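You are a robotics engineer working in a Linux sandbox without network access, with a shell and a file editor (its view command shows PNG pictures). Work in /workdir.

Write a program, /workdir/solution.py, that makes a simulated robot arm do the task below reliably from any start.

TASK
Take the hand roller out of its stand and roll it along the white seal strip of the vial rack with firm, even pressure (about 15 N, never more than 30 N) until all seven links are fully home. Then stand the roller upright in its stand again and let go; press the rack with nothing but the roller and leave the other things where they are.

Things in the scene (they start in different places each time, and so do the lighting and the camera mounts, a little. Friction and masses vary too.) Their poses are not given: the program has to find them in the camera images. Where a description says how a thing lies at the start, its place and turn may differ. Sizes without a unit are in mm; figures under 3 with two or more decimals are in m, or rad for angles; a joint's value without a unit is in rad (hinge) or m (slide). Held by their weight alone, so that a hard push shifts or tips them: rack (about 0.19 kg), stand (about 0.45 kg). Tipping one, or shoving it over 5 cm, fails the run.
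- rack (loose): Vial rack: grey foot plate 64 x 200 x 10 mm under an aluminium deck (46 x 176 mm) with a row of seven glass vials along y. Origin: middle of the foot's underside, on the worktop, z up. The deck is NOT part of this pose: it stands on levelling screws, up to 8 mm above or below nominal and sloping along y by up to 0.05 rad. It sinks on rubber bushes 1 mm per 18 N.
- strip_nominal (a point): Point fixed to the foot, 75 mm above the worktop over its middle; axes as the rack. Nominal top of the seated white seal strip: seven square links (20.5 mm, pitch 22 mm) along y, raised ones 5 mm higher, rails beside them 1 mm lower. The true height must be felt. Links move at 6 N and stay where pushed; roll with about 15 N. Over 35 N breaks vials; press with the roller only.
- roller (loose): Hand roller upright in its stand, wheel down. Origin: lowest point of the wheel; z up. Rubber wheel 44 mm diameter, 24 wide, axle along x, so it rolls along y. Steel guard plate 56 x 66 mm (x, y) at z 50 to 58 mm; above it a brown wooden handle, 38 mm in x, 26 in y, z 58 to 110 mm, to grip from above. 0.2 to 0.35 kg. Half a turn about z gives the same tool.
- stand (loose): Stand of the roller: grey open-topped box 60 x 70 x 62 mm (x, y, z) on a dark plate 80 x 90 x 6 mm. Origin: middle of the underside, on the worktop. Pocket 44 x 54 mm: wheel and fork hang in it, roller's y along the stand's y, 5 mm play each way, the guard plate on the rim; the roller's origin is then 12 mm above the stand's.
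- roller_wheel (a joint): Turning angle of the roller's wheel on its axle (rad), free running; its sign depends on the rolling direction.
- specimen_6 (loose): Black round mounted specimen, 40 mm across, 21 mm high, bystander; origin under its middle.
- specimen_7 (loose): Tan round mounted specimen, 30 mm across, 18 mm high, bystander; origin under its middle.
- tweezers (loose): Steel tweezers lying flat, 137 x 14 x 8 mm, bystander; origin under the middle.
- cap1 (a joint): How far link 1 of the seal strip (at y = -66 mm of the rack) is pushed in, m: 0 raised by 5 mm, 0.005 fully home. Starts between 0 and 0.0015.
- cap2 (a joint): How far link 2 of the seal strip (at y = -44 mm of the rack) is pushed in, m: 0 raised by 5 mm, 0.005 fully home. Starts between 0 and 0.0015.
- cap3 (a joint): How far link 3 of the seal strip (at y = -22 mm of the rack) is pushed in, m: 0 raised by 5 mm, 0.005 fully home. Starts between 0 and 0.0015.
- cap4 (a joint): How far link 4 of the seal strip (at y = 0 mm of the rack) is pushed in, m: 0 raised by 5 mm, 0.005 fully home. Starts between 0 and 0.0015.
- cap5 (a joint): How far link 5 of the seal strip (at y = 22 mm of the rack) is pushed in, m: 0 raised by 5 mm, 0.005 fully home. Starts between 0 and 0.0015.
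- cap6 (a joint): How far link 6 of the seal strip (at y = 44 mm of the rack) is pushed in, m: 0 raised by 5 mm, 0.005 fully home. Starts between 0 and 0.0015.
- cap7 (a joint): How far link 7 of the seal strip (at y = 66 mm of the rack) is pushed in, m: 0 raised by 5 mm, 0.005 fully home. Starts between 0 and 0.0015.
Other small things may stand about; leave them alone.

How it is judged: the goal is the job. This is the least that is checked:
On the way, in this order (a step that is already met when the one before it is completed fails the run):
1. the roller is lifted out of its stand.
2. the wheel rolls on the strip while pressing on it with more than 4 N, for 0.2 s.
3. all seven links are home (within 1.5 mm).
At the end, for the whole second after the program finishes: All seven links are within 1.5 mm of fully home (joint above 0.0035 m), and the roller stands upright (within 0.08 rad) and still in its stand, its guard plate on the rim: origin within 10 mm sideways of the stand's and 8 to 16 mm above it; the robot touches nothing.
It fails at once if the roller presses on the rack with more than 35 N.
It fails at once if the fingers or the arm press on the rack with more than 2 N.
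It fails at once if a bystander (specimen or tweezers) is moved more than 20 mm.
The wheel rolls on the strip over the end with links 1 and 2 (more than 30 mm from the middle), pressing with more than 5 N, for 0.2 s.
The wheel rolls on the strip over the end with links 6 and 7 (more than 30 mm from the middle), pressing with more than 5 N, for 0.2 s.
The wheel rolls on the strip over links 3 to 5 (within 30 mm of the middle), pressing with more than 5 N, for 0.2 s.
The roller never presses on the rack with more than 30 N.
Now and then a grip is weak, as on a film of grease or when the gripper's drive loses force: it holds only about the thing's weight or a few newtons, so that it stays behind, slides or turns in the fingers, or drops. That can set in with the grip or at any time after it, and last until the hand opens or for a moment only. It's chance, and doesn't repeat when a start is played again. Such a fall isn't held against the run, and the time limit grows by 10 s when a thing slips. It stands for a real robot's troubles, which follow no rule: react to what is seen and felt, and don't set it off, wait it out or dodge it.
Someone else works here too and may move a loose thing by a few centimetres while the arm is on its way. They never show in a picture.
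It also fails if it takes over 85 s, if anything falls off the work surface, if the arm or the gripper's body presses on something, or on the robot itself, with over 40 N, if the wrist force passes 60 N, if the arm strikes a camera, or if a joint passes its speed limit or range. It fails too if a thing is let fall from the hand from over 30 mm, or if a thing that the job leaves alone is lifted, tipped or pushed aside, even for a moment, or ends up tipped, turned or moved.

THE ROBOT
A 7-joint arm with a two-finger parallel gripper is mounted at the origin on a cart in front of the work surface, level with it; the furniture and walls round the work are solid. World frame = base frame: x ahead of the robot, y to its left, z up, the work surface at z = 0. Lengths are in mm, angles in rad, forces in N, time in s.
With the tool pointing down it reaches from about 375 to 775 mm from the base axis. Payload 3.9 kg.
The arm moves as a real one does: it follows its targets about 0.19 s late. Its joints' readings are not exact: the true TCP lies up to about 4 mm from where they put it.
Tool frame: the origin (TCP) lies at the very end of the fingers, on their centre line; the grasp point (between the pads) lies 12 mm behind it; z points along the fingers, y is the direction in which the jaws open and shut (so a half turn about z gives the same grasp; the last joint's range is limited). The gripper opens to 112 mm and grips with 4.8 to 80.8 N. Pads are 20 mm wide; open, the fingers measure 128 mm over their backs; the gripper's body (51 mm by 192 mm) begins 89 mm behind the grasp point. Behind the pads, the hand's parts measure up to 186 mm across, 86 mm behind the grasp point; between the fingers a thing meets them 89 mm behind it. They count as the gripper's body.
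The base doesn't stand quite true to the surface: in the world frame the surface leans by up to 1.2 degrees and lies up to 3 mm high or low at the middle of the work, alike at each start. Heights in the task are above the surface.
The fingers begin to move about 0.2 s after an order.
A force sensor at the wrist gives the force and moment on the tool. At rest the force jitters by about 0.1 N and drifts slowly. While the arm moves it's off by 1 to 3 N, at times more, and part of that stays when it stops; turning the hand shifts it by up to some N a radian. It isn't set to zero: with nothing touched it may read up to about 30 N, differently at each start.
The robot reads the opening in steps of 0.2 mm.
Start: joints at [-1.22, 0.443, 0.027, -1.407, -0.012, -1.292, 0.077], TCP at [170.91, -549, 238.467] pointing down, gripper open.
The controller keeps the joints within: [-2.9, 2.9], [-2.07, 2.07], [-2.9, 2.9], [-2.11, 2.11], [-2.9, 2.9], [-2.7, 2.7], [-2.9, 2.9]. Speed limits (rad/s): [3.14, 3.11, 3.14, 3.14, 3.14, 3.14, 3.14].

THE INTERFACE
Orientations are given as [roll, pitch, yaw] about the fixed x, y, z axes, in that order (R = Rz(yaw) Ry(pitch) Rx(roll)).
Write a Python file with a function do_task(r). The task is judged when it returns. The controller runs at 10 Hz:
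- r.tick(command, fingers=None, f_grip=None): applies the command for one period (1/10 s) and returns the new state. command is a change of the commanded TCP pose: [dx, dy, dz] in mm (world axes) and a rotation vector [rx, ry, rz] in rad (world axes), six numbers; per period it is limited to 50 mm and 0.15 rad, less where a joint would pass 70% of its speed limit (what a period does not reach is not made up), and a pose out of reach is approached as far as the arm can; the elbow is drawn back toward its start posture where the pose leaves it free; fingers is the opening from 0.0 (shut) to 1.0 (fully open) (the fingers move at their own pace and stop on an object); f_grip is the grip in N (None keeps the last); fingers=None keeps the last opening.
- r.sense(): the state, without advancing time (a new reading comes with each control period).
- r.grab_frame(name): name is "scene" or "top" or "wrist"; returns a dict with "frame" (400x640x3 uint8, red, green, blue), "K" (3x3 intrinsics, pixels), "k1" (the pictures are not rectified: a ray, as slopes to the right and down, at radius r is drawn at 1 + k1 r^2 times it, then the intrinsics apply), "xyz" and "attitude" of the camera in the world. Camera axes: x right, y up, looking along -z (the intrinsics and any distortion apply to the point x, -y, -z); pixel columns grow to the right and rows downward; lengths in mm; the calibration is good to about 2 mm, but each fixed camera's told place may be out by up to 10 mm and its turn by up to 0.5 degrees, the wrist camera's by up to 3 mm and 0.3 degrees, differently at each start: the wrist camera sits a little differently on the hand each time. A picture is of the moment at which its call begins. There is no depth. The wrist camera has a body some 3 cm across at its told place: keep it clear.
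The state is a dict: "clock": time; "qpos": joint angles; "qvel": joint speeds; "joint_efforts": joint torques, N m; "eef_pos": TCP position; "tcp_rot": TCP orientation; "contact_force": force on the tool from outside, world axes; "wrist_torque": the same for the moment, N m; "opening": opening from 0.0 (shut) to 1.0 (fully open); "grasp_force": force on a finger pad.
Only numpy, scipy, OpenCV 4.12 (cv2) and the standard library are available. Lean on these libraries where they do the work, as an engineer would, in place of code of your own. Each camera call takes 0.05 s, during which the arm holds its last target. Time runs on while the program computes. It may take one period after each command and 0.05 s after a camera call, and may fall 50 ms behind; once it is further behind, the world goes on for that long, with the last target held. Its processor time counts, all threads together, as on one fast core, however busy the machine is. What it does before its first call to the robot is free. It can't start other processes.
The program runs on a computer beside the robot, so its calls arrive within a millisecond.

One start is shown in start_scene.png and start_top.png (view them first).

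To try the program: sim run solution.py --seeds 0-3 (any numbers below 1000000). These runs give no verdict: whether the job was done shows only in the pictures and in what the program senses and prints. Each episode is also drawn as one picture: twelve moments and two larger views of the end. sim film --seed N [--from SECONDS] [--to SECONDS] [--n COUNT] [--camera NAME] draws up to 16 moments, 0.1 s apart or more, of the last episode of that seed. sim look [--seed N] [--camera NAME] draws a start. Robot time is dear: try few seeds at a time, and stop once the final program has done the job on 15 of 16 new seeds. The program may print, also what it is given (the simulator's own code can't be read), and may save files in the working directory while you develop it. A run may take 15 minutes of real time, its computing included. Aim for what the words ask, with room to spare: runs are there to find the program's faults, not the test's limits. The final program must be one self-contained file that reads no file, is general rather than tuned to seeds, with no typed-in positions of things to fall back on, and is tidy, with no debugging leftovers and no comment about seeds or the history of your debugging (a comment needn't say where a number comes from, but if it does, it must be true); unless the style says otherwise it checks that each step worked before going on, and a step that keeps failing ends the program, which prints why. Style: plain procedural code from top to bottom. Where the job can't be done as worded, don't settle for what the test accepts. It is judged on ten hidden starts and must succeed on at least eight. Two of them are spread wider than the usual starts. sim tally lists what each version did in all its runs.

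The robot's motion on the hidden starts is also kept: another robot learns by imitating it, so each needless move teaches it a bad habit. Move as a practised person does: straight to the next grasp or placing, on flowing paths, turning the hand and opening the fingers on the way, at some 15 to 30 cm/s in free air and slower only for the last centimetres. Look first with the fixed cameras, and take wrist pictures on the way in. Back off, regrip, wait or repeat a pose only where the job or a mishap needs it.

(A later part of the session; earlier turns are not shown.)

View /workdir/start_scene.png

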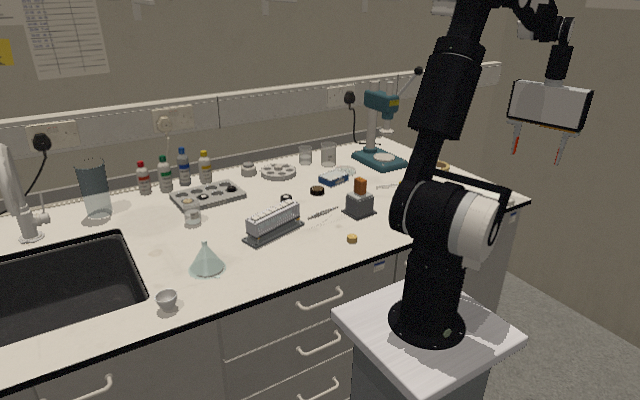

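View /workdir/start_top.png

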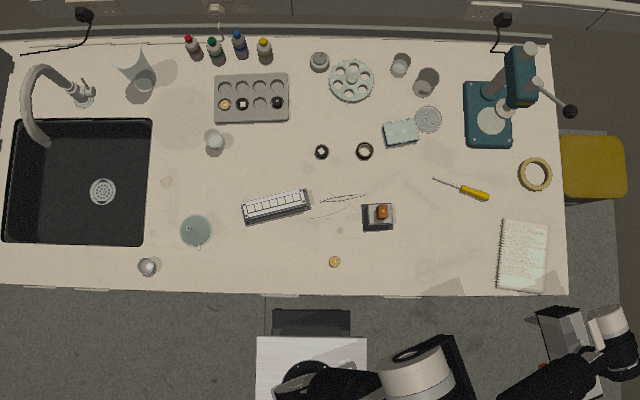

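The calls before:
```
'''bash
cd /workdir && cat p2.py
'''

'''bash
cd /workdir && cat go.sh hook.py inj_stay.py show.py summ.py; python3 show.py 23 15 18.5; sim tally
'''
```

```text


# ---------------------------------------------------------------- motion
# The dict "job" holds the robot, its last state and commanded pose, and all that is known of the things.
# job["grip"] is the roller's pose in the hand, or None while the hand is empty.
# A step that goes wrong raises RuntimeError with the reason.

PERIOD = 0.1
TIME_LIMIT = 82.0
FULL_OPENING = 112.0
FREE_SPEED = 280.0
ACCELERATION = 600.0
BASE_CLEARANCE = 385.0  # paths keep this far from the base axis
CARRY_Z = 112.0         # height of the wheel that clears the rack and the stand
OPEN = 58.0             # finger opening round the handle
GRIP_FORCE = 65.0
PRESS_FORCE = 15.0
ROLL_SPEED = 27.0
HAND_ON_ROLLER = pose([0, 0, GUARD_Z + 9], (np.pi, 0, 0))


def hand_pose(job):
    state = job["state"]
    return pose(state["eef_pos"], Rotation.from_euler("xyz", state["tcp_rot"]).as_rotvec())


def opening(job):
    return job["state"]["opening"] * FULL_OPENING


def upright(T):
    """The pose T stood level, turned by half a turn if that spares the wrist."""
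    return pose(T[:3, 3], (0, 0, (yaw_of(T) + np.pi / 2) % np.pi - np.pi / 2))


def raised(T, height):
    return pose([0, 0, height]) @ T


def distance(A, B):
    return np.linalg.norm(A[:3, 3] - B[:3, 3]) + 60 * np.linalg.norm(turn_between(A, B))


def capped(vector, length):
    return vector * min(1.0, length / (np.linalg.norm(vector) + 1e-9))


def moved(T, shift, turn):
    return pose(T[:3, 3] + shift, turn) @ pose(-T[:3, 3]) @ T


def command(job, shift=(0, 0, 0), turn=(0, 0, 0)):
    """Move the commanded pose for one period, and feel whether the roller is still firmly held."""
    if job["state"]["clock"] > TIME_LIMIT:
        raise TimeoutError("out of time")
    job["state"] = job["robot"].tick([*shift, *turn], fingers=job["fingers"] / FULL_OPENING, f_grip=GRIP_FORCE)
    job["command"] = moved(job["command"], shift, turn)
    job["velocity"], job["spin"] = np.array(shift) / job["cycle"], np.array(turn) / job["cycle"]
    job["cycle"] = PERIOD
    job["forces"].append(np.array(job["state"]["contact_force"]))
    job["rates"].append([np.linalg.norm(job["velocity"]), np.linalg.norm(job["spin"])])

    # The controller drops what it cannot reach, so the commanded pose leads the hand by no more than its lag.
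    speed, spin = np.max(job["rates"][-6:], axis=0)
    hand = hand_pose(job)
    job["command"] = moved(hand, capped(job["command"][:3, 3] - hand[:3, 3], 7 + 0.35 * speed),
                           capped(turn_between(hand, job["command"]), 0.04 + 0.35 * spin))

    if job["grip"] is not None:
        job["weak"] = job["state"]["grasp_force"] < 0.7 * GRIP_FORCE
        if opening(job) < 20:
            job["grip"] = None
            raise RuntimeError("the roller slipped out of the fingers")


def next_rate(rate, gap, top_rate, acceleration, dt):
    """The rate that closes the gap smoothly."""
    half_step = acceleration * dt / 2
    braking = np.sqrt(2 * acceleration * np.linalg.norm(gap) + half_step ** 2) - half_step
    return rate + capped(capped(gap / dt, min(top_rate, braking)) - rate, 1.5 * acceleration * dt)


def round_the_base(here, goal):
    """The way from here to goal, swung outward if the straight line passes too near the base."""
    way = goal - here
    p, d = here[:2], way[:2]
    share = -(p @ d) / (d @ d + 1e-9)
    if 0 < share < 1 and np.linalg.norm(p + share * d) < BASE_CLEARANCE < np.linalg.norm(goal[:2]):
        swing = np.arcsin(min(1.0, BASE_CLEARANCE / np.linalg.norm(p))) * np.sign(p[0] * d[1] - p[1] * d[0])
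        heading = np.arctan2(-p[1], -p[0]) - swing
        way[:2] = np.linalg.norm(d) * np.array([np.cos(heading), np.sin(heading)])
    return way


def glide(job, goal, speed=FREE_SPEED):
    """One period of a smooth move of the hand toward goal. Returns how far the command still is from it."""
    dt, now = job["cycle"], job["command"]
    velocity = next_rate(job["velocity"], round_the_base(now[:3, 3], goal[:3, 3]), speed, ACCELERATION, dt)
    spin = next_rate(job["spin"], turn_between(now, goal), 0.8, 2.0, dt)
    command(job, velocity * dt, spin * dt)
    return distance(job["command"], goal)


def force_before(job):
    """The force reading of a moment ago, against which a touch stands out."""
    return np.median(job["forces"][-7:-2], axis=0)


def stop_pushing(job, relief):
    """Take back the lead that the command has over the hand, and rise by relief."""
    command(job, hand_pose(job)[:3, 3] - job["command"][:3, 3] + [0, 0, relief])
    job["velocity"] = np.zeros(3)


def check_free(job):
    """Back away if the hand or the roller has just run into something."""
    if len(job["forces"]) > 7:
        jolt = job["forces"][-1] - force_before(job)
        if max(jolt[2], np.linalg.norm(jolt[:2])) > 9:
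            stop_pushing(job, 6)
            raise RuntimeError("bumped into something")


def go_to(job, goal, speed=FREE_SPEED, within=0.5, feel=True):
    for _ in range(100):
        if glide(job, goal, speed) < within:
            return
        if feel:
            check_free(job)
    raise RuntimeError("a pose could not be reached")


def over_the_top(now, target, leave_z):
    """Next aim for the roller on a path that rises past leave_z, crosses at CARRY_Z and comes down on target."""
    gap = target[:2, 3] - now[:2, 3]
    turn = turn_between(now, target)
    astray = max(ramp(np.linalg.norm(gap), 2, 25), ramp(np.linalg.norm(turn), 0.04, 0.25))
    aim = raised(target, max(CARRY_Z - target[2, 3], 0) * astray)
    if astray == 1:
        clear = ramp(now[2, 3], leave_z, min(leave_z + 30, aim[2, 3]))
        aim = moved(now, [*capped(gap, 90 * clear), aim[2, 3] - now[2, 3]], clear * turn)
    return aim


# ---------------------------------------------------------------- watching

def snap(job, camera="wrist"):
    """Take a picture. One from the wrist also updates the roller's pose in the hand."""
    shot = prepare(job["robot"].grab_frame(camera))
    job["cycle"] = PERIOD + 0.05
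    if camera == "wrist":
        shot["hand"] = hand_pose(job)
        shot["hidden"][296:] = 1        # the gripper's body
        if job["grip"] is not None:
            watch_grip(job, shot)
        hide_hand(shot, opening(job))
    return shot


def watch_grip(job, shot):
    """Follow the roller in the fingers, and mark where it covers the picture."""
    for slide in (0, 18, 36):
        T, match = fit_roller(shot, shot["hand"] @ job["grip"] @ pose([0, 0, -slide]), [4, 3, 5, 0.01, 0.05, 0.01])
        if match > 0.6:
            grip = np.linalg.inv(shot["hand"]) @ T
            if distance(grip, job["grip"]) > 1.2:
                job["grip"] = grip
            break
    for corners in (HANDLE, GUARD, WHEEL):
        paint(shot["hidden"], project(shot, apply(shot["hand"] @ job["grip"], corners)), 3)


def slipping(job):
    """Whether the grip feels weak, or the roller has slid or turned since the fingers closed on it."""
    change = np.linalg.inv(job["firm_grip"]) @ job["grip"]
    return job["weak"] or abs(change[2, 3]) > 2.8 or np.linalg.norm(turn_between(np.eye(4), change)) > 0.08


def watch_stand(job, shot, shape, reach):
    """Update the stand's pose from a wrist picture. Its lean shows only while the rim is uncovered."""
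    lean = 0.012 if shape is EMPTY_STAND else 0.0
    T, _, match, in_view = locate(shot, shape, job["stand"], [5, 5, 2.5, lean / 2, lean, 0.1], reach=reach,
                                  reaches=(10, 6, 4, 2.5, 2))
    seen = match > 0.38 and in_view > 0.45
    if seen:
        job["stand"] = T
    return seen


def watch_rack(job, shot, reach):
    """Update the rack's pose and its deck's height and slope from a wrist picture."""
    T, deck, match, in_view = locate(shot, RACK, job["rack"], [5, 5, 2.5, 0.004, 0.015, 0.1, 4, 0.015], job["deck"],
                                     reach, reaches=(12, 12, 8, 5, 3, 2))
    seen = match > 0.42 and in_view > 0.55
    if seen:
        job["rack"], job["deck"] = T, np.clip(deck, [-10, -0.05], [10, 0.05])
    return seen


def seated_roller(job, shot, tilt=0.0):
    """Pose of the roller in the stand as this picture shows it, or None."""
    T, match = fit_roller(shot, job["stand"] @ pose([0, 0, SEAT_Z]), [4, 4, 0.5 + 50 * tilt, tilt, tilt, 0.03])
    return T if match > 0.27 else None


def on_strip(job, y):
    """Pose of the upright roller on the seated strip at y of the rack."""
    point = apply(job["rack"], [0, y, STRIP_Z + job["deck"][0] + job["deck"][1] * y])
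    return pose(point, (0, 0, yaw_of(job["rack"])))


def roller_pose(job):
    return hand_pose(job) @ job["grip"]


def on_rack(job, hand):
    """Where the wheel is in the rack's frame with the hand at the given pose."""
    return (np.linalg.inv(job["rack"]) @ hand @ job["grip"])[:3, 3]


def hand_for(job, roller):
    return roller @ np.linalg.inv(job["grip"])


def survey(job):
    """Find the stand and the rack with the top camera."""
    for _ in range(3):
        top = snap(job, "top")
        stand, rack = find_stand(top), find_rack(top)
        if stand is not None and rack is not None:
            job["stand"], job["rack"] = upright(stand), upright(rack)
            return
    raise RuntimeError("the top camera does not show the " + ("roller in its stand" if stand is None else "rack"))


# ---------------------------------------------------------------- gripping

def close_on(job, roller, width=26.0):
    """Close the fingers on the handle and measure how the roller sits in them."""
    job["fingers"] = 0.0
    free, start = force_before(job)[2], opening(job)
    for _ in range(12):
        before = opening(job)
        if job["forces"][-1][2] - free > 8 and before > width + 2:
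            command(job, [0, 0, 3.0])           # the fingertips have landed on something
        else:
            command(job, [0, 0, 0.5 if before < start - 8 else 0.0])    # stop sinking before the pads bite
        if job["state"]["grasp_force"] > 0.8 * GRIP_FORCE or (before < width + 2 and before - opening(job) < 0.5):
            break
    if abs(opening(job) - width) > 4:
        raise RuntimeError("the fingers did not close on the handle")
    job["grip"], job["weak"] = np.linalg.inv(hand_pose(job)) @ roller, False
    snap(job)
    job["firm_grip"] = job["grip"]


def let_go(job, width=OPEN, relief=0.0):
    """Open the fingers, easing the hand up by relief, and wait until they are off the handle."""
    job["fingers"], job["grip"] = width, None
    enough = min(opening(job) + 6, width - 1)
    for tick in range(10):
        command(job, [0, 0, 0 if tick else relief])
        if opening(job) > enough:
            return
    raise RuntimeError("the fingers do not open")


def regrip(job):
    """Take a fresh grip on the roller where it rests; the loosened fingers keep it from toppling."""
    job["regrips"] += 1
    if job["regrips"] > 8:
        raise RuntimeError("the roller keeps slipping")
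    print(f"at {job['state']['clock']:.1f} s: the grip is weak or slipping, gripping again")
    roller = upright(roller_pose(job))
    stop_pushing(job, 0)
    let_go(job, 33.0)
    go_to(job, roller @ HAND_ON_ROLLER, 50, feel=False)
    close_on(job, roller)


def lift_off(job):
    """Start lifting gently and see that the roller comes along; if not, set it back and grip again."""
    if roller_pose(job)[2, 3] > CARRY_Z - 10:
        return
    for _ in range(3):
        start, rest = hand_pose(job)[2, 3], roller_pose(job)[2, 3]
        goal = raised(job["command"], 40)
        for tick in range(12):
            glide(job, goal, 55)
            risen = hand_pose(job)[2, 3] - start > 5
            if risen:
                snap(job)
            if risen or slipping(job):
                break
        if not slipping(job):
            return
        for _ in range(20):
            snap(job)
            drop = (job["command"] @ job["grip"])[2, 3] - rest
            command(job, [0, 0, -np.clip(0.6 * (drop - 1), 0, 8)])
            if drop < 2 and roller_pose(job)[2, 3] - rest < 2:
                break
        regrip(job)
    raise RuntimeError("the roller keeps slipping when lifted")


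# ---------------------------------------------------------------- the steps of the job

def take_roller(job):
    """Come down on the handle, correcting with wrist pictures on the way, and grip it."""
    job["fingers"] = OPEN
    roller, seen, misses = job["stand"] @ pose([0, 0, SEAT_Z]), False, 0
    for tick in range(100):
        goal = roller @ HAND_ON_ROLLER
        away = np.linalg.norm((goal - hand_pose(job))[:3, 3])
        astray = np.linalg.norm((goal - job["command"])[:2, 3])
        shot = snap(job) if tick % 2 == 0 and away < 240 and (away > 35 or not seen) else None
        aim = raised(goal, 85 * ramp(astray, 3, 45) if seen else 85)
        left = glide(job, aim, FREE_SPEED if away > 70 else 130)
        check_free(job)
        if shot:
            found = seated_roller(job, shot) if watch_stand(job, shot, FULL_STAND, 45 if seen else 70) else None
            if found is not None:
                roller, seen, misses = found, True, 0
            elif away < 120:
                misses += 1
                seen = seen and misses < 2
            if misses > 4:
                raise RuntimeError("the roller is not seen in its stand")
        elif left < 0.5 and away < 18:
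            close_on(job, roller)
            job["seat_z"] = roller_pose(job)[2, 3]
            return
    raise RuntimeError("the handle could not be reached")


def carry(job, target, watch, leave_z, name):
    """Carry the roller to target(), which watch(shot, reach) keeps up to date from wrist pictures."""
    seen, misses = False, 0
    for tick in range(100):
        shot = snap(job) if tick % 2 else None
        now, goal = job["command"] @ job["grip"], target()
        if not seen:
            goal[2, 3] = max(goal[2, 3], CARRY_Z)
        glide(job, hand_for(job, over_the_top(now, goal, leave_z)))
        check_free(job)
        astray = np.linalg.norm((goal - now)[:2, 3])
        if shot and astray < 220:
            if watch(shot, 45 if seen else 70):
                seen, misses = True, 0
            elif astray < 30:
                misses += 1
                seen = seen and misses < 3
            if misses > 5:
                raise RuntimeError(f"the {name} is not seen")
        now, goal = job["command"] @ job["grip"], target()
        above = now[2, 3] - goal[2, 3]
        if seen and -3 < above < 14 and distance(now, raised(goal, above)) < 4:
            return
    raise RuntimeError(f"the {name} could not be reached")


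def touch_down(job, y):
    """Lower the wheel until it is felt on the strip. Returns the force reading that means no pressure."""
    creep = 0.5 if job["touched"] else 1.1      # a raised link gives way, a seated one does not
    for tick in range(80):
        shot = snap(job) if tick % 3 == 1 else None
        goal = hand_for(job, on_strip(job, y))
        gap = (goal - job["command"])[:3, 3]
        if np.linalg.norm(gap[:2]) > 5:         # the rack has been moved
< truncated lines 371-431 >
...e"]["qpos"][1] - shoulder) < 1.5e-4 and abs(error) > 2:
            # The shoulder sticks while the hand is between 2.5 mm below and 1.5 mm above its command.
            sag = (job["command"] - hand_pose(job))[2, 3]
            rise += np.clip(0.2 * error, -np.clip(1.5 + sag, 0, 0.8), np.clip(2.5 - sag, 0, 0.8))
        last_error, shoulder = error, job["state"]["qpos"][1]
        heading = yaw_of(job["rack"])
        command(job, [-np.sin(heading) * way * step, np.cos(heading) * way * step, np.clip(rise, -0.6 if press > 3 else -0.45, 2.0)])
        if shot:
            follow_rack(job, shot)
    raise RuntimeError("the wheel does not get along the strip")


def press_strip(job):
    """Carry the roller to the strip and roll all links home.

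    It rolls away from the base, so that the shoulder keeps turning the way it did coming down.
    """
    lift_off(job)
    way = 1 if job["rack"][:2, 1] @ job["rack"][:2, 3] > 0 else -1
    start = way * (np.min(way * LINK_Y[~job["home"]]) - 5)
    carry(job, lambda: raised(on_strip(job, start), 16), lambda shot, reach: watch_rack(job, shot, reach),
          RIM_Z + 6, "rack")
    zero = touch_down(job, start)
    roll(job, zero, way)
    if not job["home"].all():
        raise RuntimeError(f"links {np.flatnonzero(~job['home']) + 1} were not pressed home")


def seat_roller(job, doubt=0.0):
    """Lower the roller into the stand until the rim takes it, and let go. doubt: how far seat_z may be off."""
    for tick in range(70):
        height = roller_pose(job)[2, 3] - job["seat_z"]
        shot = snap(job) if tick % 3 == 1 and height > 15 else None
        pocket = apply(job["stand"], [0, 0, RIM_Z])[:2]
        roller = job["command"] @ job["grip"]
        astray = pocket - roller_pose(job)[:2, 3]
        above = roller[2, 3] - job["seat_z"]
        speed = np.clip(3.5 * (above - 0.5 - doubt), 5, 80)
        if above > 27 or job["weak"]:           # the fork, which has the least play, has yet to pass the rim
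            speed = min(speed, 35 + 3 * max(above - 42, 0)) * (1 - ramp(np.linalg.norm(astray), 3, 7) * (above > 27))
        aside = capped(pocket + 0.4 * capped(astray, 3) - roller[:2, 3], 3.0)
        command(job, [*aside, -speed * job["cycle"]])
        height = roller_pose(job)[2, 3] - job["seat_z"]
        if height > 8 + doubt:
            check_free(job)
        elif job["forces"][-1][2] - force_before(job)[2] > 3:
            let_go(job, relief=1.5)
            return
        elif height < -10 - doubt:
            break
        if shot and height > RIM_Z - SEAT_Z - 8:
            watch_stand(job, shot, EMPTY_STAND, 45)
    raise RuntimeError("the stand was not felt under the guard plate")


def put_back(job):
    """Carry the roller to its stand, seat it and draw the hand away."""
    lift_off(job)
    carry(job, lambda: job["stand"] @ pose([0, 0, RIM_Z + 10]),
          lambda shot, reach: watch_stand(job, shot, EMPTY_STAND, reach), CARRY_Z - 22, "stand")
    seat_roller(job)
    go_to(job, raised(job["command"], 85), feel=False)
    if not is_seated(job, snap(job)):
        raise RuntimeError("the roller does not stand in its stand")


def back_off(job):
    """Take the held roller up clear of the rack and the stand, to try a step again."""
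    lift_off(job)
    go_to(job, hand_for(job, pose([*roller_pose(job)[:2, 3], CARRY_Z], (0, 0, yaw_of(roller_pose(job))))), 150, feel=False)


def is_seated(job, shot):
    """Whether this wrist picture shows the roller upright in its stand."""
    roller = seated_roller(job, shot, tilt=0.04) if watch_stand(job, shot, FULL_STAND, 45) else None
    if roller is None:
        return False
    inside = np.linalg.inv(job["stand"]) @ roller
    return np.hypot(*inside[:2, 3]) < 11 and abs(inside[2, 3] - SEAT_Z) < 9 and inside[2, 2] > np.cos(0.13)


# ---------------------------------------------------------------- a dropped roller

SHOULDER_Z, UPPER_ARM, FOREARM, WRIST_TO_TCP = 277.0, 466.0, 387.0, 351.0


def joint_margin(hand):
    """Roughly how far (rad) elbow and wrist stay from their limits with the hand at this pose."""
    wrist = apply(hand, [0, 0, -WRIST_TO_TCP]) - [0, 0, SHOULDER_Z]
    span = np.linalg.norm(wrist)
    bend = np.arccos(np.clip((span ** 2 - UPPER_ARM ** 2 - FOREARM ** 2) / (2 * UPPER_ARM * FOREARM), -1, 1))
    lean = np.arccos(wrist[2] / span) - np.arctan2(FOREARM * np.sin(bend), UPPER_ARM + FOREARM * np.cos(bend))
    forearm = Rotation.from_euler("ZY", [np.arctan2(wrist[1], wrist[0]), lean + bend]).as_matrix()
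    roll_, pitch, twist = Rotation.from_matrix(forearm.T @ hand[:3, :3] * [-1, -1, 1]).as_euler("ZYZ")
    return min(2.08 - bend, bend - 0.35, 2.2 - abs(roll_), pitch - 0.25, 2.45 - pitch, 2.7 - abs(twist))


def gap_to_things(job, points):
    """Distance from each point to the nearer of rack and stand."""
    boxes = ((job["rack"], (23, 88, 90)), (job["rack"], (32, 100, 10)),
             (job["stand"], (30, 35, RIM_Z)), (job["stand"], (40, 45, 6)))
    return np.min([np.linalg.norm(np.maximum(np.abs(apply(np.linalg.inv(T), points)) - half, 0), axis=1)
                   for T, half in boxes], axis=0)


def room(job, hand, width, floor):
    """Margin of a hand pose: of the joints, and (16 mm counting as 1 rad) from rack, stand and the floor height."""
    balls = np.array([(x, y * (width / 2 + out), z, 3) for x in (-7, 7) for y in (-1, 1)
                      for z, out in ((-3, 13), (-30, 18), (-60, 26))]
                     + [(0, y, z, 32) for y in range(-80, 81, 20) for z in (-122, -160)]
                     + [(74, -13, -191, 35), (0, 0, -230, 62), (0, 0, -290, 62), (0, 0, -350, 90)], float)
    centres = apply(hand, balls[:, :3])
    gaps = np.minimum(gap_to_things(job, centres), centres[:, 2] - floor + 1)
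    return min(joint_margin(hand), (gaps - balls[:, 3]).min() / 16)


def hand_down(position):
    """The hand pointing down at this position with the wrist untwisted."""
    return pose(position, (0, 0, np.arctan2(position[1], position[0]))) @ pose([0, 0, 0], (np.pi, 0, 0))


def side_grasps(job, roller):
    """Workable grasps on a fallen roller's handle: margin, hand pose on the roller, width between the fingers."""
    found, floor = [], apply(roller, GUARD)[:, 2].min()
    for quarter, width in ((0, 26.0), (1, 38.0), (2, 26.0), (3, 38.0)):
        for slant in np.radians([s * a for s in (-1, 1) for a in range(20, 101, 8)]):
            for along, depth in ((86, 7), (80, 5), (80, 1), (97, 2)):
                grasp = (pose([0, 0, along], (0, 0, quarter * np.pi / 2)) @ pose([0, 0, 0], (0, slant, 0))
                         @ pose([0, 0, -depth], (np.pi, 0, 0)))
                hand = roller @ grasp
                if hand[2, 2] < -0.3 and abs(hand[2, 1]) < 0.65:
                    margin = min(room(job, hand, width, floor), room(job, hand @ pose([0, 0, -60]), width, floor),
                                 joint_margin(raised(hand, 120)), 0.3 if depth > 3 else 0.22)
                    if margin > 0:
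                        found.append((margin, grasp, width))
    return found


def plan_standing_up(job, roller):
    """The best grasp with which the fallen roller can also be stood in its stand: merit, grasp, width, half turn.

    It favours a wrist that stays high and over the middle of the work, away from the things round about.
    """
    best = (0.0, None, None, None)
    for margin, grasp, width in side_grasps(job, roller):
        for flip in (0.0, np.pi) if margin > best[0] else ():
            place = job["stand"] @ pose([0, 0, SEAT_Z], (0, 0, flip)) @ grasp
            wrist = apply(place, [0, 0, -WRIST_TO_TCP])
            merit = min(margin, room(job, place, width, job["stand"][2, 3]), joint_margin(raised(place, 100)),
                        joint_margin(place @ pose([0, 0, -70])))
            merit *= 1 - ramp(-wrist[2], -330, -130) * (0.3 + 0.5 * ramp(abs(wrist[1]), 250, 450))
            if merit > best[0]:
                best = (merit, grasp, width, flip)
    return best


def plan_turning(job, roller):
    """A grasp, its width and a pose in which to lay the roller so that it can then be stood up."""
    grasps = side_grasps(job, roller)
    grasps.sort(key=lambda g: g[0] * (roller @ g[1])[2, 2] ** 3)
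    middle = apply(roller, [0, 0, 55])
    floor = apply(roller, GUARD)[:, 2].min()
    between = (job["stand"] + job["rack"])[:2, 3] / 2
    between *= np.clip(np.linalg.norm(between), 500, 600) / np.linalg.norm(between)
    for share in (0.0, 0.5, 1.0) if grasps else ():
        for turn in np.radians([0, 45, -45, 90, -90, 135, -135, 180]):
            laid = pose(middle + [*(share * (between - middle[:2])), 0], (0, 0, turn)) @ pose(-middle) @ roller
            if gap_to_things(job, apply(laid, np.vstack([HANDLE, GUARD, WHEEL]))).min() > 10:
                usable = [g for g in grasps[:12] if room(job, laid @ g[1], g[2], floor) > g[0] / 2]
                if usable and plan_standing_up(job, laid)[0] > 0.07:
                    return usable[0][1], usable[0][2], laid
    raise RuntimeError("the fallen roller lies where it cannot be picked up and stood upright")


def look_from(job, place, height, side=0.0):
    """Take a wrist picture of a place from above it."""
    out = place[:2] / np.linalg.norm(place[:2])
    reach = np.clip(np.linalg.norm(place[:2]) - 35, 400, 700)
    go_to(job, hand_down([*(reach * out + side * np.array([-out[1], out[0]])), height]))
    return snap(job)


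def measure_fallen(job, handle):
    """Pose of the roller lying with its handle at this place, from two wrist pictures, or None."""
    across = np.cross([0, 0, 1], handle) @ (job["command"][:3, 3] - handle)
    shots = [look_from(job, handle, 170, np.copysign(60, across) * side) for side in (1, -1)]
    watch_stand(job, shots[1], EMPTY_STAND, 45)
    watch_rack(job, shots[1], 45)
    return find_fallen(shots, np.r_[handle[:2], job["stand"][2, 3]])


def search_roller(job, shot):
    """Pose of the fallen roller, looked for at the brown patches in this wrist picture, then in the fixed cameras."""
    tried = []
    for camera in ("wrist", "top", "scene"):
        spots = brown_spots(shot if camera == "wrist" else snap(job, camera), 30)
        for spot in sorted(spots, key=lambda spot: np.linalg.norm((spot - shot["hand"][:3, 3])[:2])):
            if all(np.linalg.norm(spot - other) > 40 for other in tried):
                tried.append(spot)
                roller = measure_fallen(job, spot)
                if roller is not None:
                    return roller
    raise RuntimeError("the fallen roller is not found")


def pick_up_fallen(job, roller, grasp, width):
    """Grip the fallen roller's handle from the side and lift it clear."""
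    job["fingers"] = width + 16
    before = roller @ grasp @ pose([0, 0, -60])
    go_to(job, raised(before, 190 - before[2, 3]), within=15)
    go_to(job, before, 150)
    command(job)
    fitted, match = fit_fallen([snap(job)], roller, [(10, 5), (3, 2)])
    if match > 0.45 and distance(fitted, roller) < 20:
        roller = pose([*(apply(fitted, [0, 0, 86]) - apply(roller, [0, 0, 86]))[:2], 0]) @ roller
    go_to(job, roller @ grasp @ pose([0, 0, -14]), 90)
    go_to(job, roller @ grasp, 25)
    close_on(job, roller, width)
    go_to(job, raised(job["command"], 150), 150, within=30, feel=False)


def swing_to(job, hand):
    """Bring the hand to a slanted pose by way of pointing down, which keeps the wrist within its range."""
    go_to(job, hand_down([*(job["command"][:2, 3] + hand[:2, 3]) / 2, 220]), within=40)
    go_to(job, hand)


def lay_down(job, roller):
    """Lay the held roller on the worktop in the given pose."""
    swing_to(job, hand_for(job, raised(roller, 130)))
    go_to(job, hand_for(job, raised(roller, 10)), 120)
    for _ in range(25):
        command(job, [0, 0, -0.7])
        if job["forces"][-1][2] - force_before(job)[2] > 2.5:
            break
    let_go(job, opening(job) + 16)


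def stand_up(job, flip):
    """Turn the roller, held from the side, upright over its stand and seat it."""
    swing_to(job, hand_for(job, job["stand"] @ pose([0, 0, CARRY_Z + 10], (0, 0, flip))))
    for height in (RIM_Z + 25, RIM_Z + 8):
        command(job)
        watch_stand(job, snap(job), EMPTY_STAND, 30)
        go_to(job, hand_for(job, job["stand"] @ pose([0, 0, height], (0, 0, flip))), 100)
    seat_roller(job, doubt=5.0)


def withdraw(job):
    """Draw the empty hand back along its fingers and up."""
    job["fingers"] = OPEN
    if job["command"][2, 2] > -0.95:
        go_to(job, job["command"] @ pose([0, 0, -70]), 150, within=15, feel=False)
    go_to(job, raised(job["command"], max(165 - job["command"][2, 3], 0)), 200, within=10, feel=False)


def restore_roller(job):
    """With the hand empty, find the roller and see to it that it stands in its stand."""
    for _ in range(4):
        withdraw(job)
        if is_seated(job, snap(job)):
            return
        shot = look_from(job, (job["command"][:3, 3] + job["stand"][:3, 3]) / 2, 300)
        if is_seated(job, shot):
            return
        roller = search_roller(job, shot)
        merit, grasp, width, flip = plan_standing_up(job, roller)
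        if merit > 0.03:
            pick_up_fallen(job, roller, grasp, width)
            stand_up(job, flip)
            withdraw(job)
            if is_seated(job, look_from(job, job["stand"][:3, 3] + [35, 0, 0], 165)):
                return
        else:
            grasp, width, laid = plan_turning(job, roller)
            pick_up_fallen(job, roller, grasp, width)
            lay_down(job, laid)
    raise RuntimeError("the roller could not be stood in its stand")


# ---------------------------------------------------------------- the job

def do_task(r):
    job = {"robot": r, "state": r.sense(), "cycle": PERIOD, "velocity": np.zeros(3), "spin": np.zeros(3),
           "forces": [], "rates": [], "fingers": OPEN, "grip": None, "regrips": 0, "touched": False,
           "deck": np.zeros(2), "home": np.zeros(len(LINK_Y), bool)}
    job["command"] = hand_pose(job)
    troubles = []
    try:
        survey(job)
        while True:
            try:
                if troubles and job["grip"] is None:
                    restore_roller(job)
                elif troubles:
                    back_off(job)
                if not job["home"].all():
                    if job["grip"] is None:
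                        take_roller(job)
                    press_strip(job)
                if job["grip"] is not None:
                    put_back(job)
                print("done: all links pressed home, roller back in its stand")
                return
            except RuntimeError as trouble:
                print(f"at {job['state']['clock']:.1f} s: {trouble}")
                troubles.append(str(trouble))
                if troubles.count(str(trouble)) == 3:
                    raise
    except (RuntimeError, TimeoutError) as trouble:
        print("giving up:", trouble)
```

```text
#!/bin/bash
# go.sh seeds [inject file]
cd /workdir; cat p1.py p2.py > solution.py; cat solution.py hook.py $2 > dev.py
sim run dev.py --seeds $1 | tee d/last.txt | grep -v -E "KEY|drawn|printed:"
awk '/^seed .*:/&&!/drawn/{s=$2; sub(":","",s)} /KEY/{system("mv d/run_"$2".pkl d/r"s".pkl")}' d/last.txt


# ===== development wrapper
import pickle as _pk, sys as _sys, hashlib as _h
_do=do_task; _T=[]; _F=[]; _E=[]; _J={}
class _P:
    def __init__(s,r): s.r=r; s.t=0; s.n=0
    def sense(s): return s.r.sense()
    def tick(s,c,fingers=None,f_grip=None):
        f=_sys._getframe(1); j=f.f_locals['job']; _J['j']=j; names=[]
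        while f and f.f_code.co_name!='do_task': names.append(f.f_code.co_name); f=f.f_back
        ph='/'.join(n for n in names[::-1] if n not in('command','glide','go_to'))
        f=_sys._getframe(2)
        if f.f_code.co_name=='roll': j.setdefault('log',[]).append((s.t,f.f_locals['y'],f.f_locals['press']))
        fingers,f_grip=_inject(s,ph,j,fingers,f_grip)
        st=s.r.tick(c,fingers=fingers,f_grip=f_grip); s.t=st['clock']
        if getattr(s,'spoof',0): st=dict(st,grasp_force=65.)
        _T.append(dict(st,ph=ph,d=np.array(c,float),cmd=j['command'].copy(),fing=fingers,grip=j['grip'],rack=j.get('rack'),stand=j.get('stand'),deck=j['deck'])); return st
    def grab_frame(s,n):
        f=s.r.grab_frame(n); _F.append(dict(f,name=n,t=s.t)); return f
def _inject(s,ph,j,fi,fg): return fi,fg
#INJECT
_fit=fit_views
def fit_views(views,*a,**k):
    o=_fit(views,*a,**k); n=_sys._getframe(1).f_code.co_name
    _E.append((len(_F)-1,_sys._getframe(2).f_code.co_name if n=='fit' else n,len(views[0][1]),o)); return o
def do_task(r):
    try: _do(_P(r))
    finally:
        key='%.1f'%_F[0]['xyz'][0]+'_%.1f'%_F[0]['xyz'][1]
        _pk.dump((_T,_F,_E,_J['j'].get('log')),open('/workdir/d/run_%s.pkl'%key,'wb')); print('KEY',key)
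_seen=set()
def _inject(s,ph,j,fi,fg):
    if ph in('press_strip/lift_off','put_back/lift_off') and ph not in _seen: _seen.add(ph); s.spoof=1
    if getattr(s,'spoof',0):
        if fi>.25: s.spoof=0
        else: return 26.6/112,fg
    d=np.linalg.norm(j['state']['eef_pos'][:2]-j['stand'][:2,3])
    if ph in('take_roller','put_back/carry') and ph not in _seen and d<70:
        _seen.add(ph); j['stand']=pose([25,-25,0])@j['stand']@pose([0,0,0],(0,0,.12))
    return fi,fg
import sys,pickle,numpy as np
from scipy.spatial.transform import Rotation as R
np.set_printoptions(precision=1,suppress=True,linewidth=220)
T,F,E,log=pickle.load(open(f'd/r{sys.argv[1]}.pkl','rb'))
a,b=(float(sys.argv[2]),float(sys.argv[3])) if len(sys.argv)>2 else (0,999)
ev=[]
for s in T:
    g=s['grip']; gs='' if g is None else 'g%s %.2f'%(g[:3,3],np.arcsin(g[0,2]))
    ev.append((s['clock'],'%.2f %-22s p%s d%s F%s o%.1f gf%.0f %s'%(s['clock'],s['ph'][-22:],s['eef_pos'],s['d'][:3],s['contact_force'],s['opening']*112,s['grasp_force'],gs)))
for k,fn,n,o in E:
    if fn!='watch_grip' or o[2]<.6: ev.append((F[k]['t']+.001,'      #%d %s n%d %s yaw%.3f deck%.1f %.3f m%.2f v%.2f'%(k,fn,n,o[0][:3,3],np.arctan2(o[0][1,0],o[0][0,0]),*o[1],o[2],o[3])))
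for t,l in sorted(ev,key=lambda e:e[0]):
    if a<=t<=b: print(l)
import sys,pickle,numpy as np
np.set_printoptions(precision=1,suppress=True,linewidth=220)
for k in sys.argv[1:]:
    T,F,E,log=pickle.load(open(f'd/r{k}.pkl','rb'))
    print('== seed',k); ph=None
    for s in T:
        if s['ph']!=ph:
            ph=s['ph']; g=s['grip']
            print('  %.1f %s'%(s['clock'],ph),s['eef_pos'],'' if g is None else (g[:3,3],round(float(np.arcsin(g[0,2])),3)),'S',s['stand'][:3,3],'R',s['rack'][:3,3],'%.1f %.3f'%tuple(s['deck']))
    print('  grip match',np.array([o[2] for k,fn,n,o in E if n==2]).round(2).tolist())
    if log:
        L=np.array(log); m=abs(L[:,1])<62
        if m.any():
            print('  press min/mean/max',L[m,2].min().round(1),L[m,2].mean().round(1),L[:,2].max().round(1))
            R=[s for s in T if L[m,0].min()<=s['clock']<=L[m,0].max() and s['grip'] is not None]
            Y=np.array([(np.linalg.inv(s['rack'])@np.r_[s['eef_pos']-[0,0,s['grip'][2,3]],1])[1:3] for s in R]); p=np.polyfit(*Y.T,1); print('  felt deck %.1f %.3f'%(p[1]-75+.8,p[0]))
    g=[s['grasp_force'] for s in T if s['grip'] is not None]; print('  min gf',min(g))
15.02 press_strip/roll       p[437.7 344.7 133.4] d[-0.1  4.   0.1] F[-11.    2.4  11.8] o25.6 gf65 g[-0.4  1.  66.7] -0.00
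15.12 press_strip/roll       p[437.8 347.1 133.5] d[-0.1  2.7  0.1] F[-11.8   3.6  11.6] o25.6 gf65 g[-0.4  1.  66.7] -0.00
15.22 press_strip/roll       p[437.8 350.1 133.6] d[-0.1  2.7  0.1] F[-12.6   5.3  11.2] o25.6 gf65 g[-0.4  1.  66.7] -0.00
15.32 press_strip/roll       p[437.9 353.1 133.7] d[-0.1  2.7  0. ] F[-12.8   6.6  10.8] o25.6 gf65 g[-0.4  1.  66.7] -0.00
15.42 press_strip/roll       p[437.8 355.8 133.8] d[-0.1  2.7  0. ] F[-13.4   6.4  11.1] o25.6 gf65 g[-0.4  1.  66.7] -0.00
      #34 fit_roller n2 [437.  355.1  66. ] yaw0.017 deck0.0 0.000 m0.99 v0.84
      #34 fit_roller n3 [437.  355.   66.3] yaw0.017 deck0.0 0.000 m0.83 v0.88
      #34 locate n18 [440.4 298.4   0.5] yaw0.020 deck-8.6 0.030 m0.67 v0.65
15.57 press_strip/roll       p[437.8 359.5 133.8] d[-0.1  4.   0.1] F[-13.    6.9  10.5] o25.6 gf65 g[-0.4  1.  66.7] -0.00
15.67 press_strip/roll       p[437.8 361.9 133.9] d[-0.1  2.7 -0. ] F[-13.6   6.7  10.2] o25.6 gf65 g[-0.4  1.  66.7] -0.00
15.77 press_strip/roll       p[437.8 364.6 134. ] d[-0.1  2.7 -0. ] F[-13.7   6.7  10.6] o25.6 gf65 g[-0.4  1.  66.7] -0.00
15.87 put_back/lift_off      p[437.8 367.1 134.1] d[0.  0.  5.5] F[-13.    6.9   9.3] o25.6 gf65 g[-0.4  1.  66.7] -0.00
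15.97 put_back/lift_off      p[437.5 368.4 135.2] d[0.  0.  5.5] F[-11.1   7.3  -2.1] o25.6 gf65 g[-0.4  1.  66.7] -0.00
16.07 put_back/lift_off      p[436.5 369.  137.4] d[0.  0.  5.5] F[-11.2   6.8  -1.5] o26.5 gf65 g[-0.4  1.  66.7] -0.00
16.17 put_back/lift_off      p[435.7 370.1 140.6] d[0.  0.  5.5] F[-10.8   7.5  -1.9] o26.5 gf65 g[-0.4  1.  66.7] -0.00
      #35 fit_roller n2 [436.2 369.   69.6] yaw0.013 deck0.0 0.000 m0.88 v0.84
      #35 fit_roller n3 [436.2 368.8  69.2] yaw0.012 deck0.0 0.000 m0.67 v1.00
      #36 fit_roller n2 [435.8 369.   65.4] yaw0.007 deck0.0 0.000 m0.84 v1.00
      #36 fit_roller n3 [436.  369.   65.1] yaw0.006 deck0.0 0.000 m0.76 v1.00
16.37 put_back/lift_off      p[436.6 371.2 151.7] d[ 0.   0.  -6.9] F[-10.9   6.9  -0.8] o26.5 gf65 g[ 0.8  1.1 75.4] -0.02
      #37 fit_roller n2 [436.7 370.   67.6] yaw0.004 deck0.0 0.000 m0.71 v1.00
      #37 fit_roller n3 [436.3 369.8  66.5] yaw0.004 deck0.0 0.000 m0.64 v1.00
16.52 put_back/lift_off      p[436.8 371.3 152.3] d[ 0.  0. -0.] F[-10.8   6.8  -1.3] o26.5 gf65 g[-0.1  1.5 85.2] -0.01
16.62 ff/regrip/stop_pushing p[437.3 372.5 152.3] d[ 0.1 -0.6  4. ] F[-11.1   7.4  -1.1] o26.5 gf65 g[-0.1  1.5 85.2] -0.01
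16.72 lift_off/regrip/let_go p[437.3 372.6 152.3] d[0. 0. 0.] F[-11.3   7.1  -1.1] o26.5 gf1 
16.82 lift_off/regrip/let_go p[437.3 372.7 152.3] d[0. 0. 0.] F[-11.2   7.   -1.1] o26.5 gf1 
16.92 lift_off/regrip/let_go p[437.3 372.7 152.3] d[0. 0. 0.] F[-11.1   7.4  -1.1] o31.7 gf0 
17.02 lift_off/regrip/let_go p[437.3 372.7 152.3] d[0. 0. 0.] F[-11.1   7.3  -1.2] o32.9 gf0 
17.12 t_back/lift_off/regrip p[437.  372.6 152.2] d[-0.1 -0.4 -5. ] F[-11.1   7.4  -0.7] o32.9 gf0 
17.22 t_back/lift_off/regrip p[435.4 371.8 151.3] d[-0.1 -0.4 -5. ] F[-11.1   7.4  -1.2] o32.9 gf0 
17.32 t_back/lift_off/regrip p[435.8 371.  149.6] d[-0.1 -0.4 -5. ] F[-11.1   7.4  -1.1] o32.9 gf0 
17.42 t_back/lift_off/regrip p[436.5 370.7 146.3] d[-0.  -0.2 -3.2] F[-10.9   6.1   3.8] o32.9 gf3 
17.52 ft_off/regrip/close_on p[437.6 370.6 143.5] d[0. 0. 0.] F[-13.2   6.8  24.5] o33.2 gf15 
17.62 ft_off/regrip/close_on p[438.2 370.8 142.8] d[0. 0. 3.] F[-13.7   7.   29.6] o33.4 gf18 
17.72 ft_off/regrip/close_on p[438.3 370.7 142.9] d[0. 0. 3.] F[-14.5   6.7  33.6] o31.7 gf63 
17.82 estore_roller/withdraw p[438.2 370.6 142.9] d[ 0.  0. 12.] F[-13.8   7.9  33.9] o31.7 gf63 
17.92 estore_roller/withdraw p[436.9 369.3 144.8] d[0.  0.  9.8] F[-10.2   6.6  10.8] o31.5 gf59 
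      #38 locate n4 [ 583.6 -183.8    8.1] yaw-0.160 deck0.0 0.000 m0.00 v0.00
18.07 store_roller/look_from p[434.7 367.2 152.7] d[  2.8 -20.   16.6] F[-10.5   7.8  -1.9] o45.2 gf0 
18.17 store_roller/look_from p[435.7 360.7 163.8] d[  3.1 -22.2  11.5] F[-10.1   8.   -1.4] o55.6 gf0 
18.27 store_roller/look_from p[440.4 346.8 178.4] d[  3.5 -25.3  11.5] F[-10.8   7.3  -1.5] o57.8 gf0 
18.37 store_roller/look_from p[443.9 325.7 190.9] d[  3.5 -25.3  11.5] F[-12.2   7.6  -1.1] o58.0 gf0 
18.47 store_roller/look_from p[446.9 303.3 202.7] d[  3.5 -25.3  11.5] F[-12.5   8.2  -0.5] o58.0 gf0 
version 1, grab.py: 14 runs, on seeds 0-13; peak wrist force 0 N, highest fall 0 mm, largest shift of a thing to be left alone 0 mm
version 2, ex1.py: 1 runs, on seeds 0; peak wrist force 2 N, highest fall 0 mm, largest shift of a thing to be left alone 0 mm
version 3, ex2.py: 1 runs, on seeds 0; peak wrist force 20 N, highest fall 0 mm, largest shift of a thing to be left alone 0 mm
version 4, dev.py: 1 runs, on seeds 1; peak wrist force 30 N, highest fall 0 mm, largest shift of a thing to be left alone 0 mm
version 5, dev.py: 6 runs, on seeds 2-7; peak wrist force 61 N, highest fall 12 mm, largest shift of a thing to be left alone 0 mm
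version 6, dev.py: 6 runs, on seeds 8-13; peak wrist force 61 N, highest fall 0 mm, largest shift of a thing to be left alone 0 mm
version 7, dev.py: 6 runs, on seeds 8-13; peak wrist force 31 N, highest fall 0 mm, largest shift of a thing to be left alone 0 mm
version 8, dev.py: 8 runs, on seeds 9-16; peak wrist force 32 N, highest fall 0 mm, largest shift of a thing to be left alone 0 mm
version 9, dev.py: 2 runs, on seeds 0-1; peak wrist force 32 N, highest fall 85 mm, largest shift of a thing to be left alone 0 mm
version 10, dev.py: 6 runs, on seeds 17-22; peak wrist force 34 N, highest fall 90 mm, largest shift of a thing to be left alone 8 mm
version 11, dev.py: 3 runs, on seeds 23-25; peak wrist force 35 N, highest fall 84 mm, largest shift of a thing to be left alone 0 mm
The program as it stands hasn't run.
```

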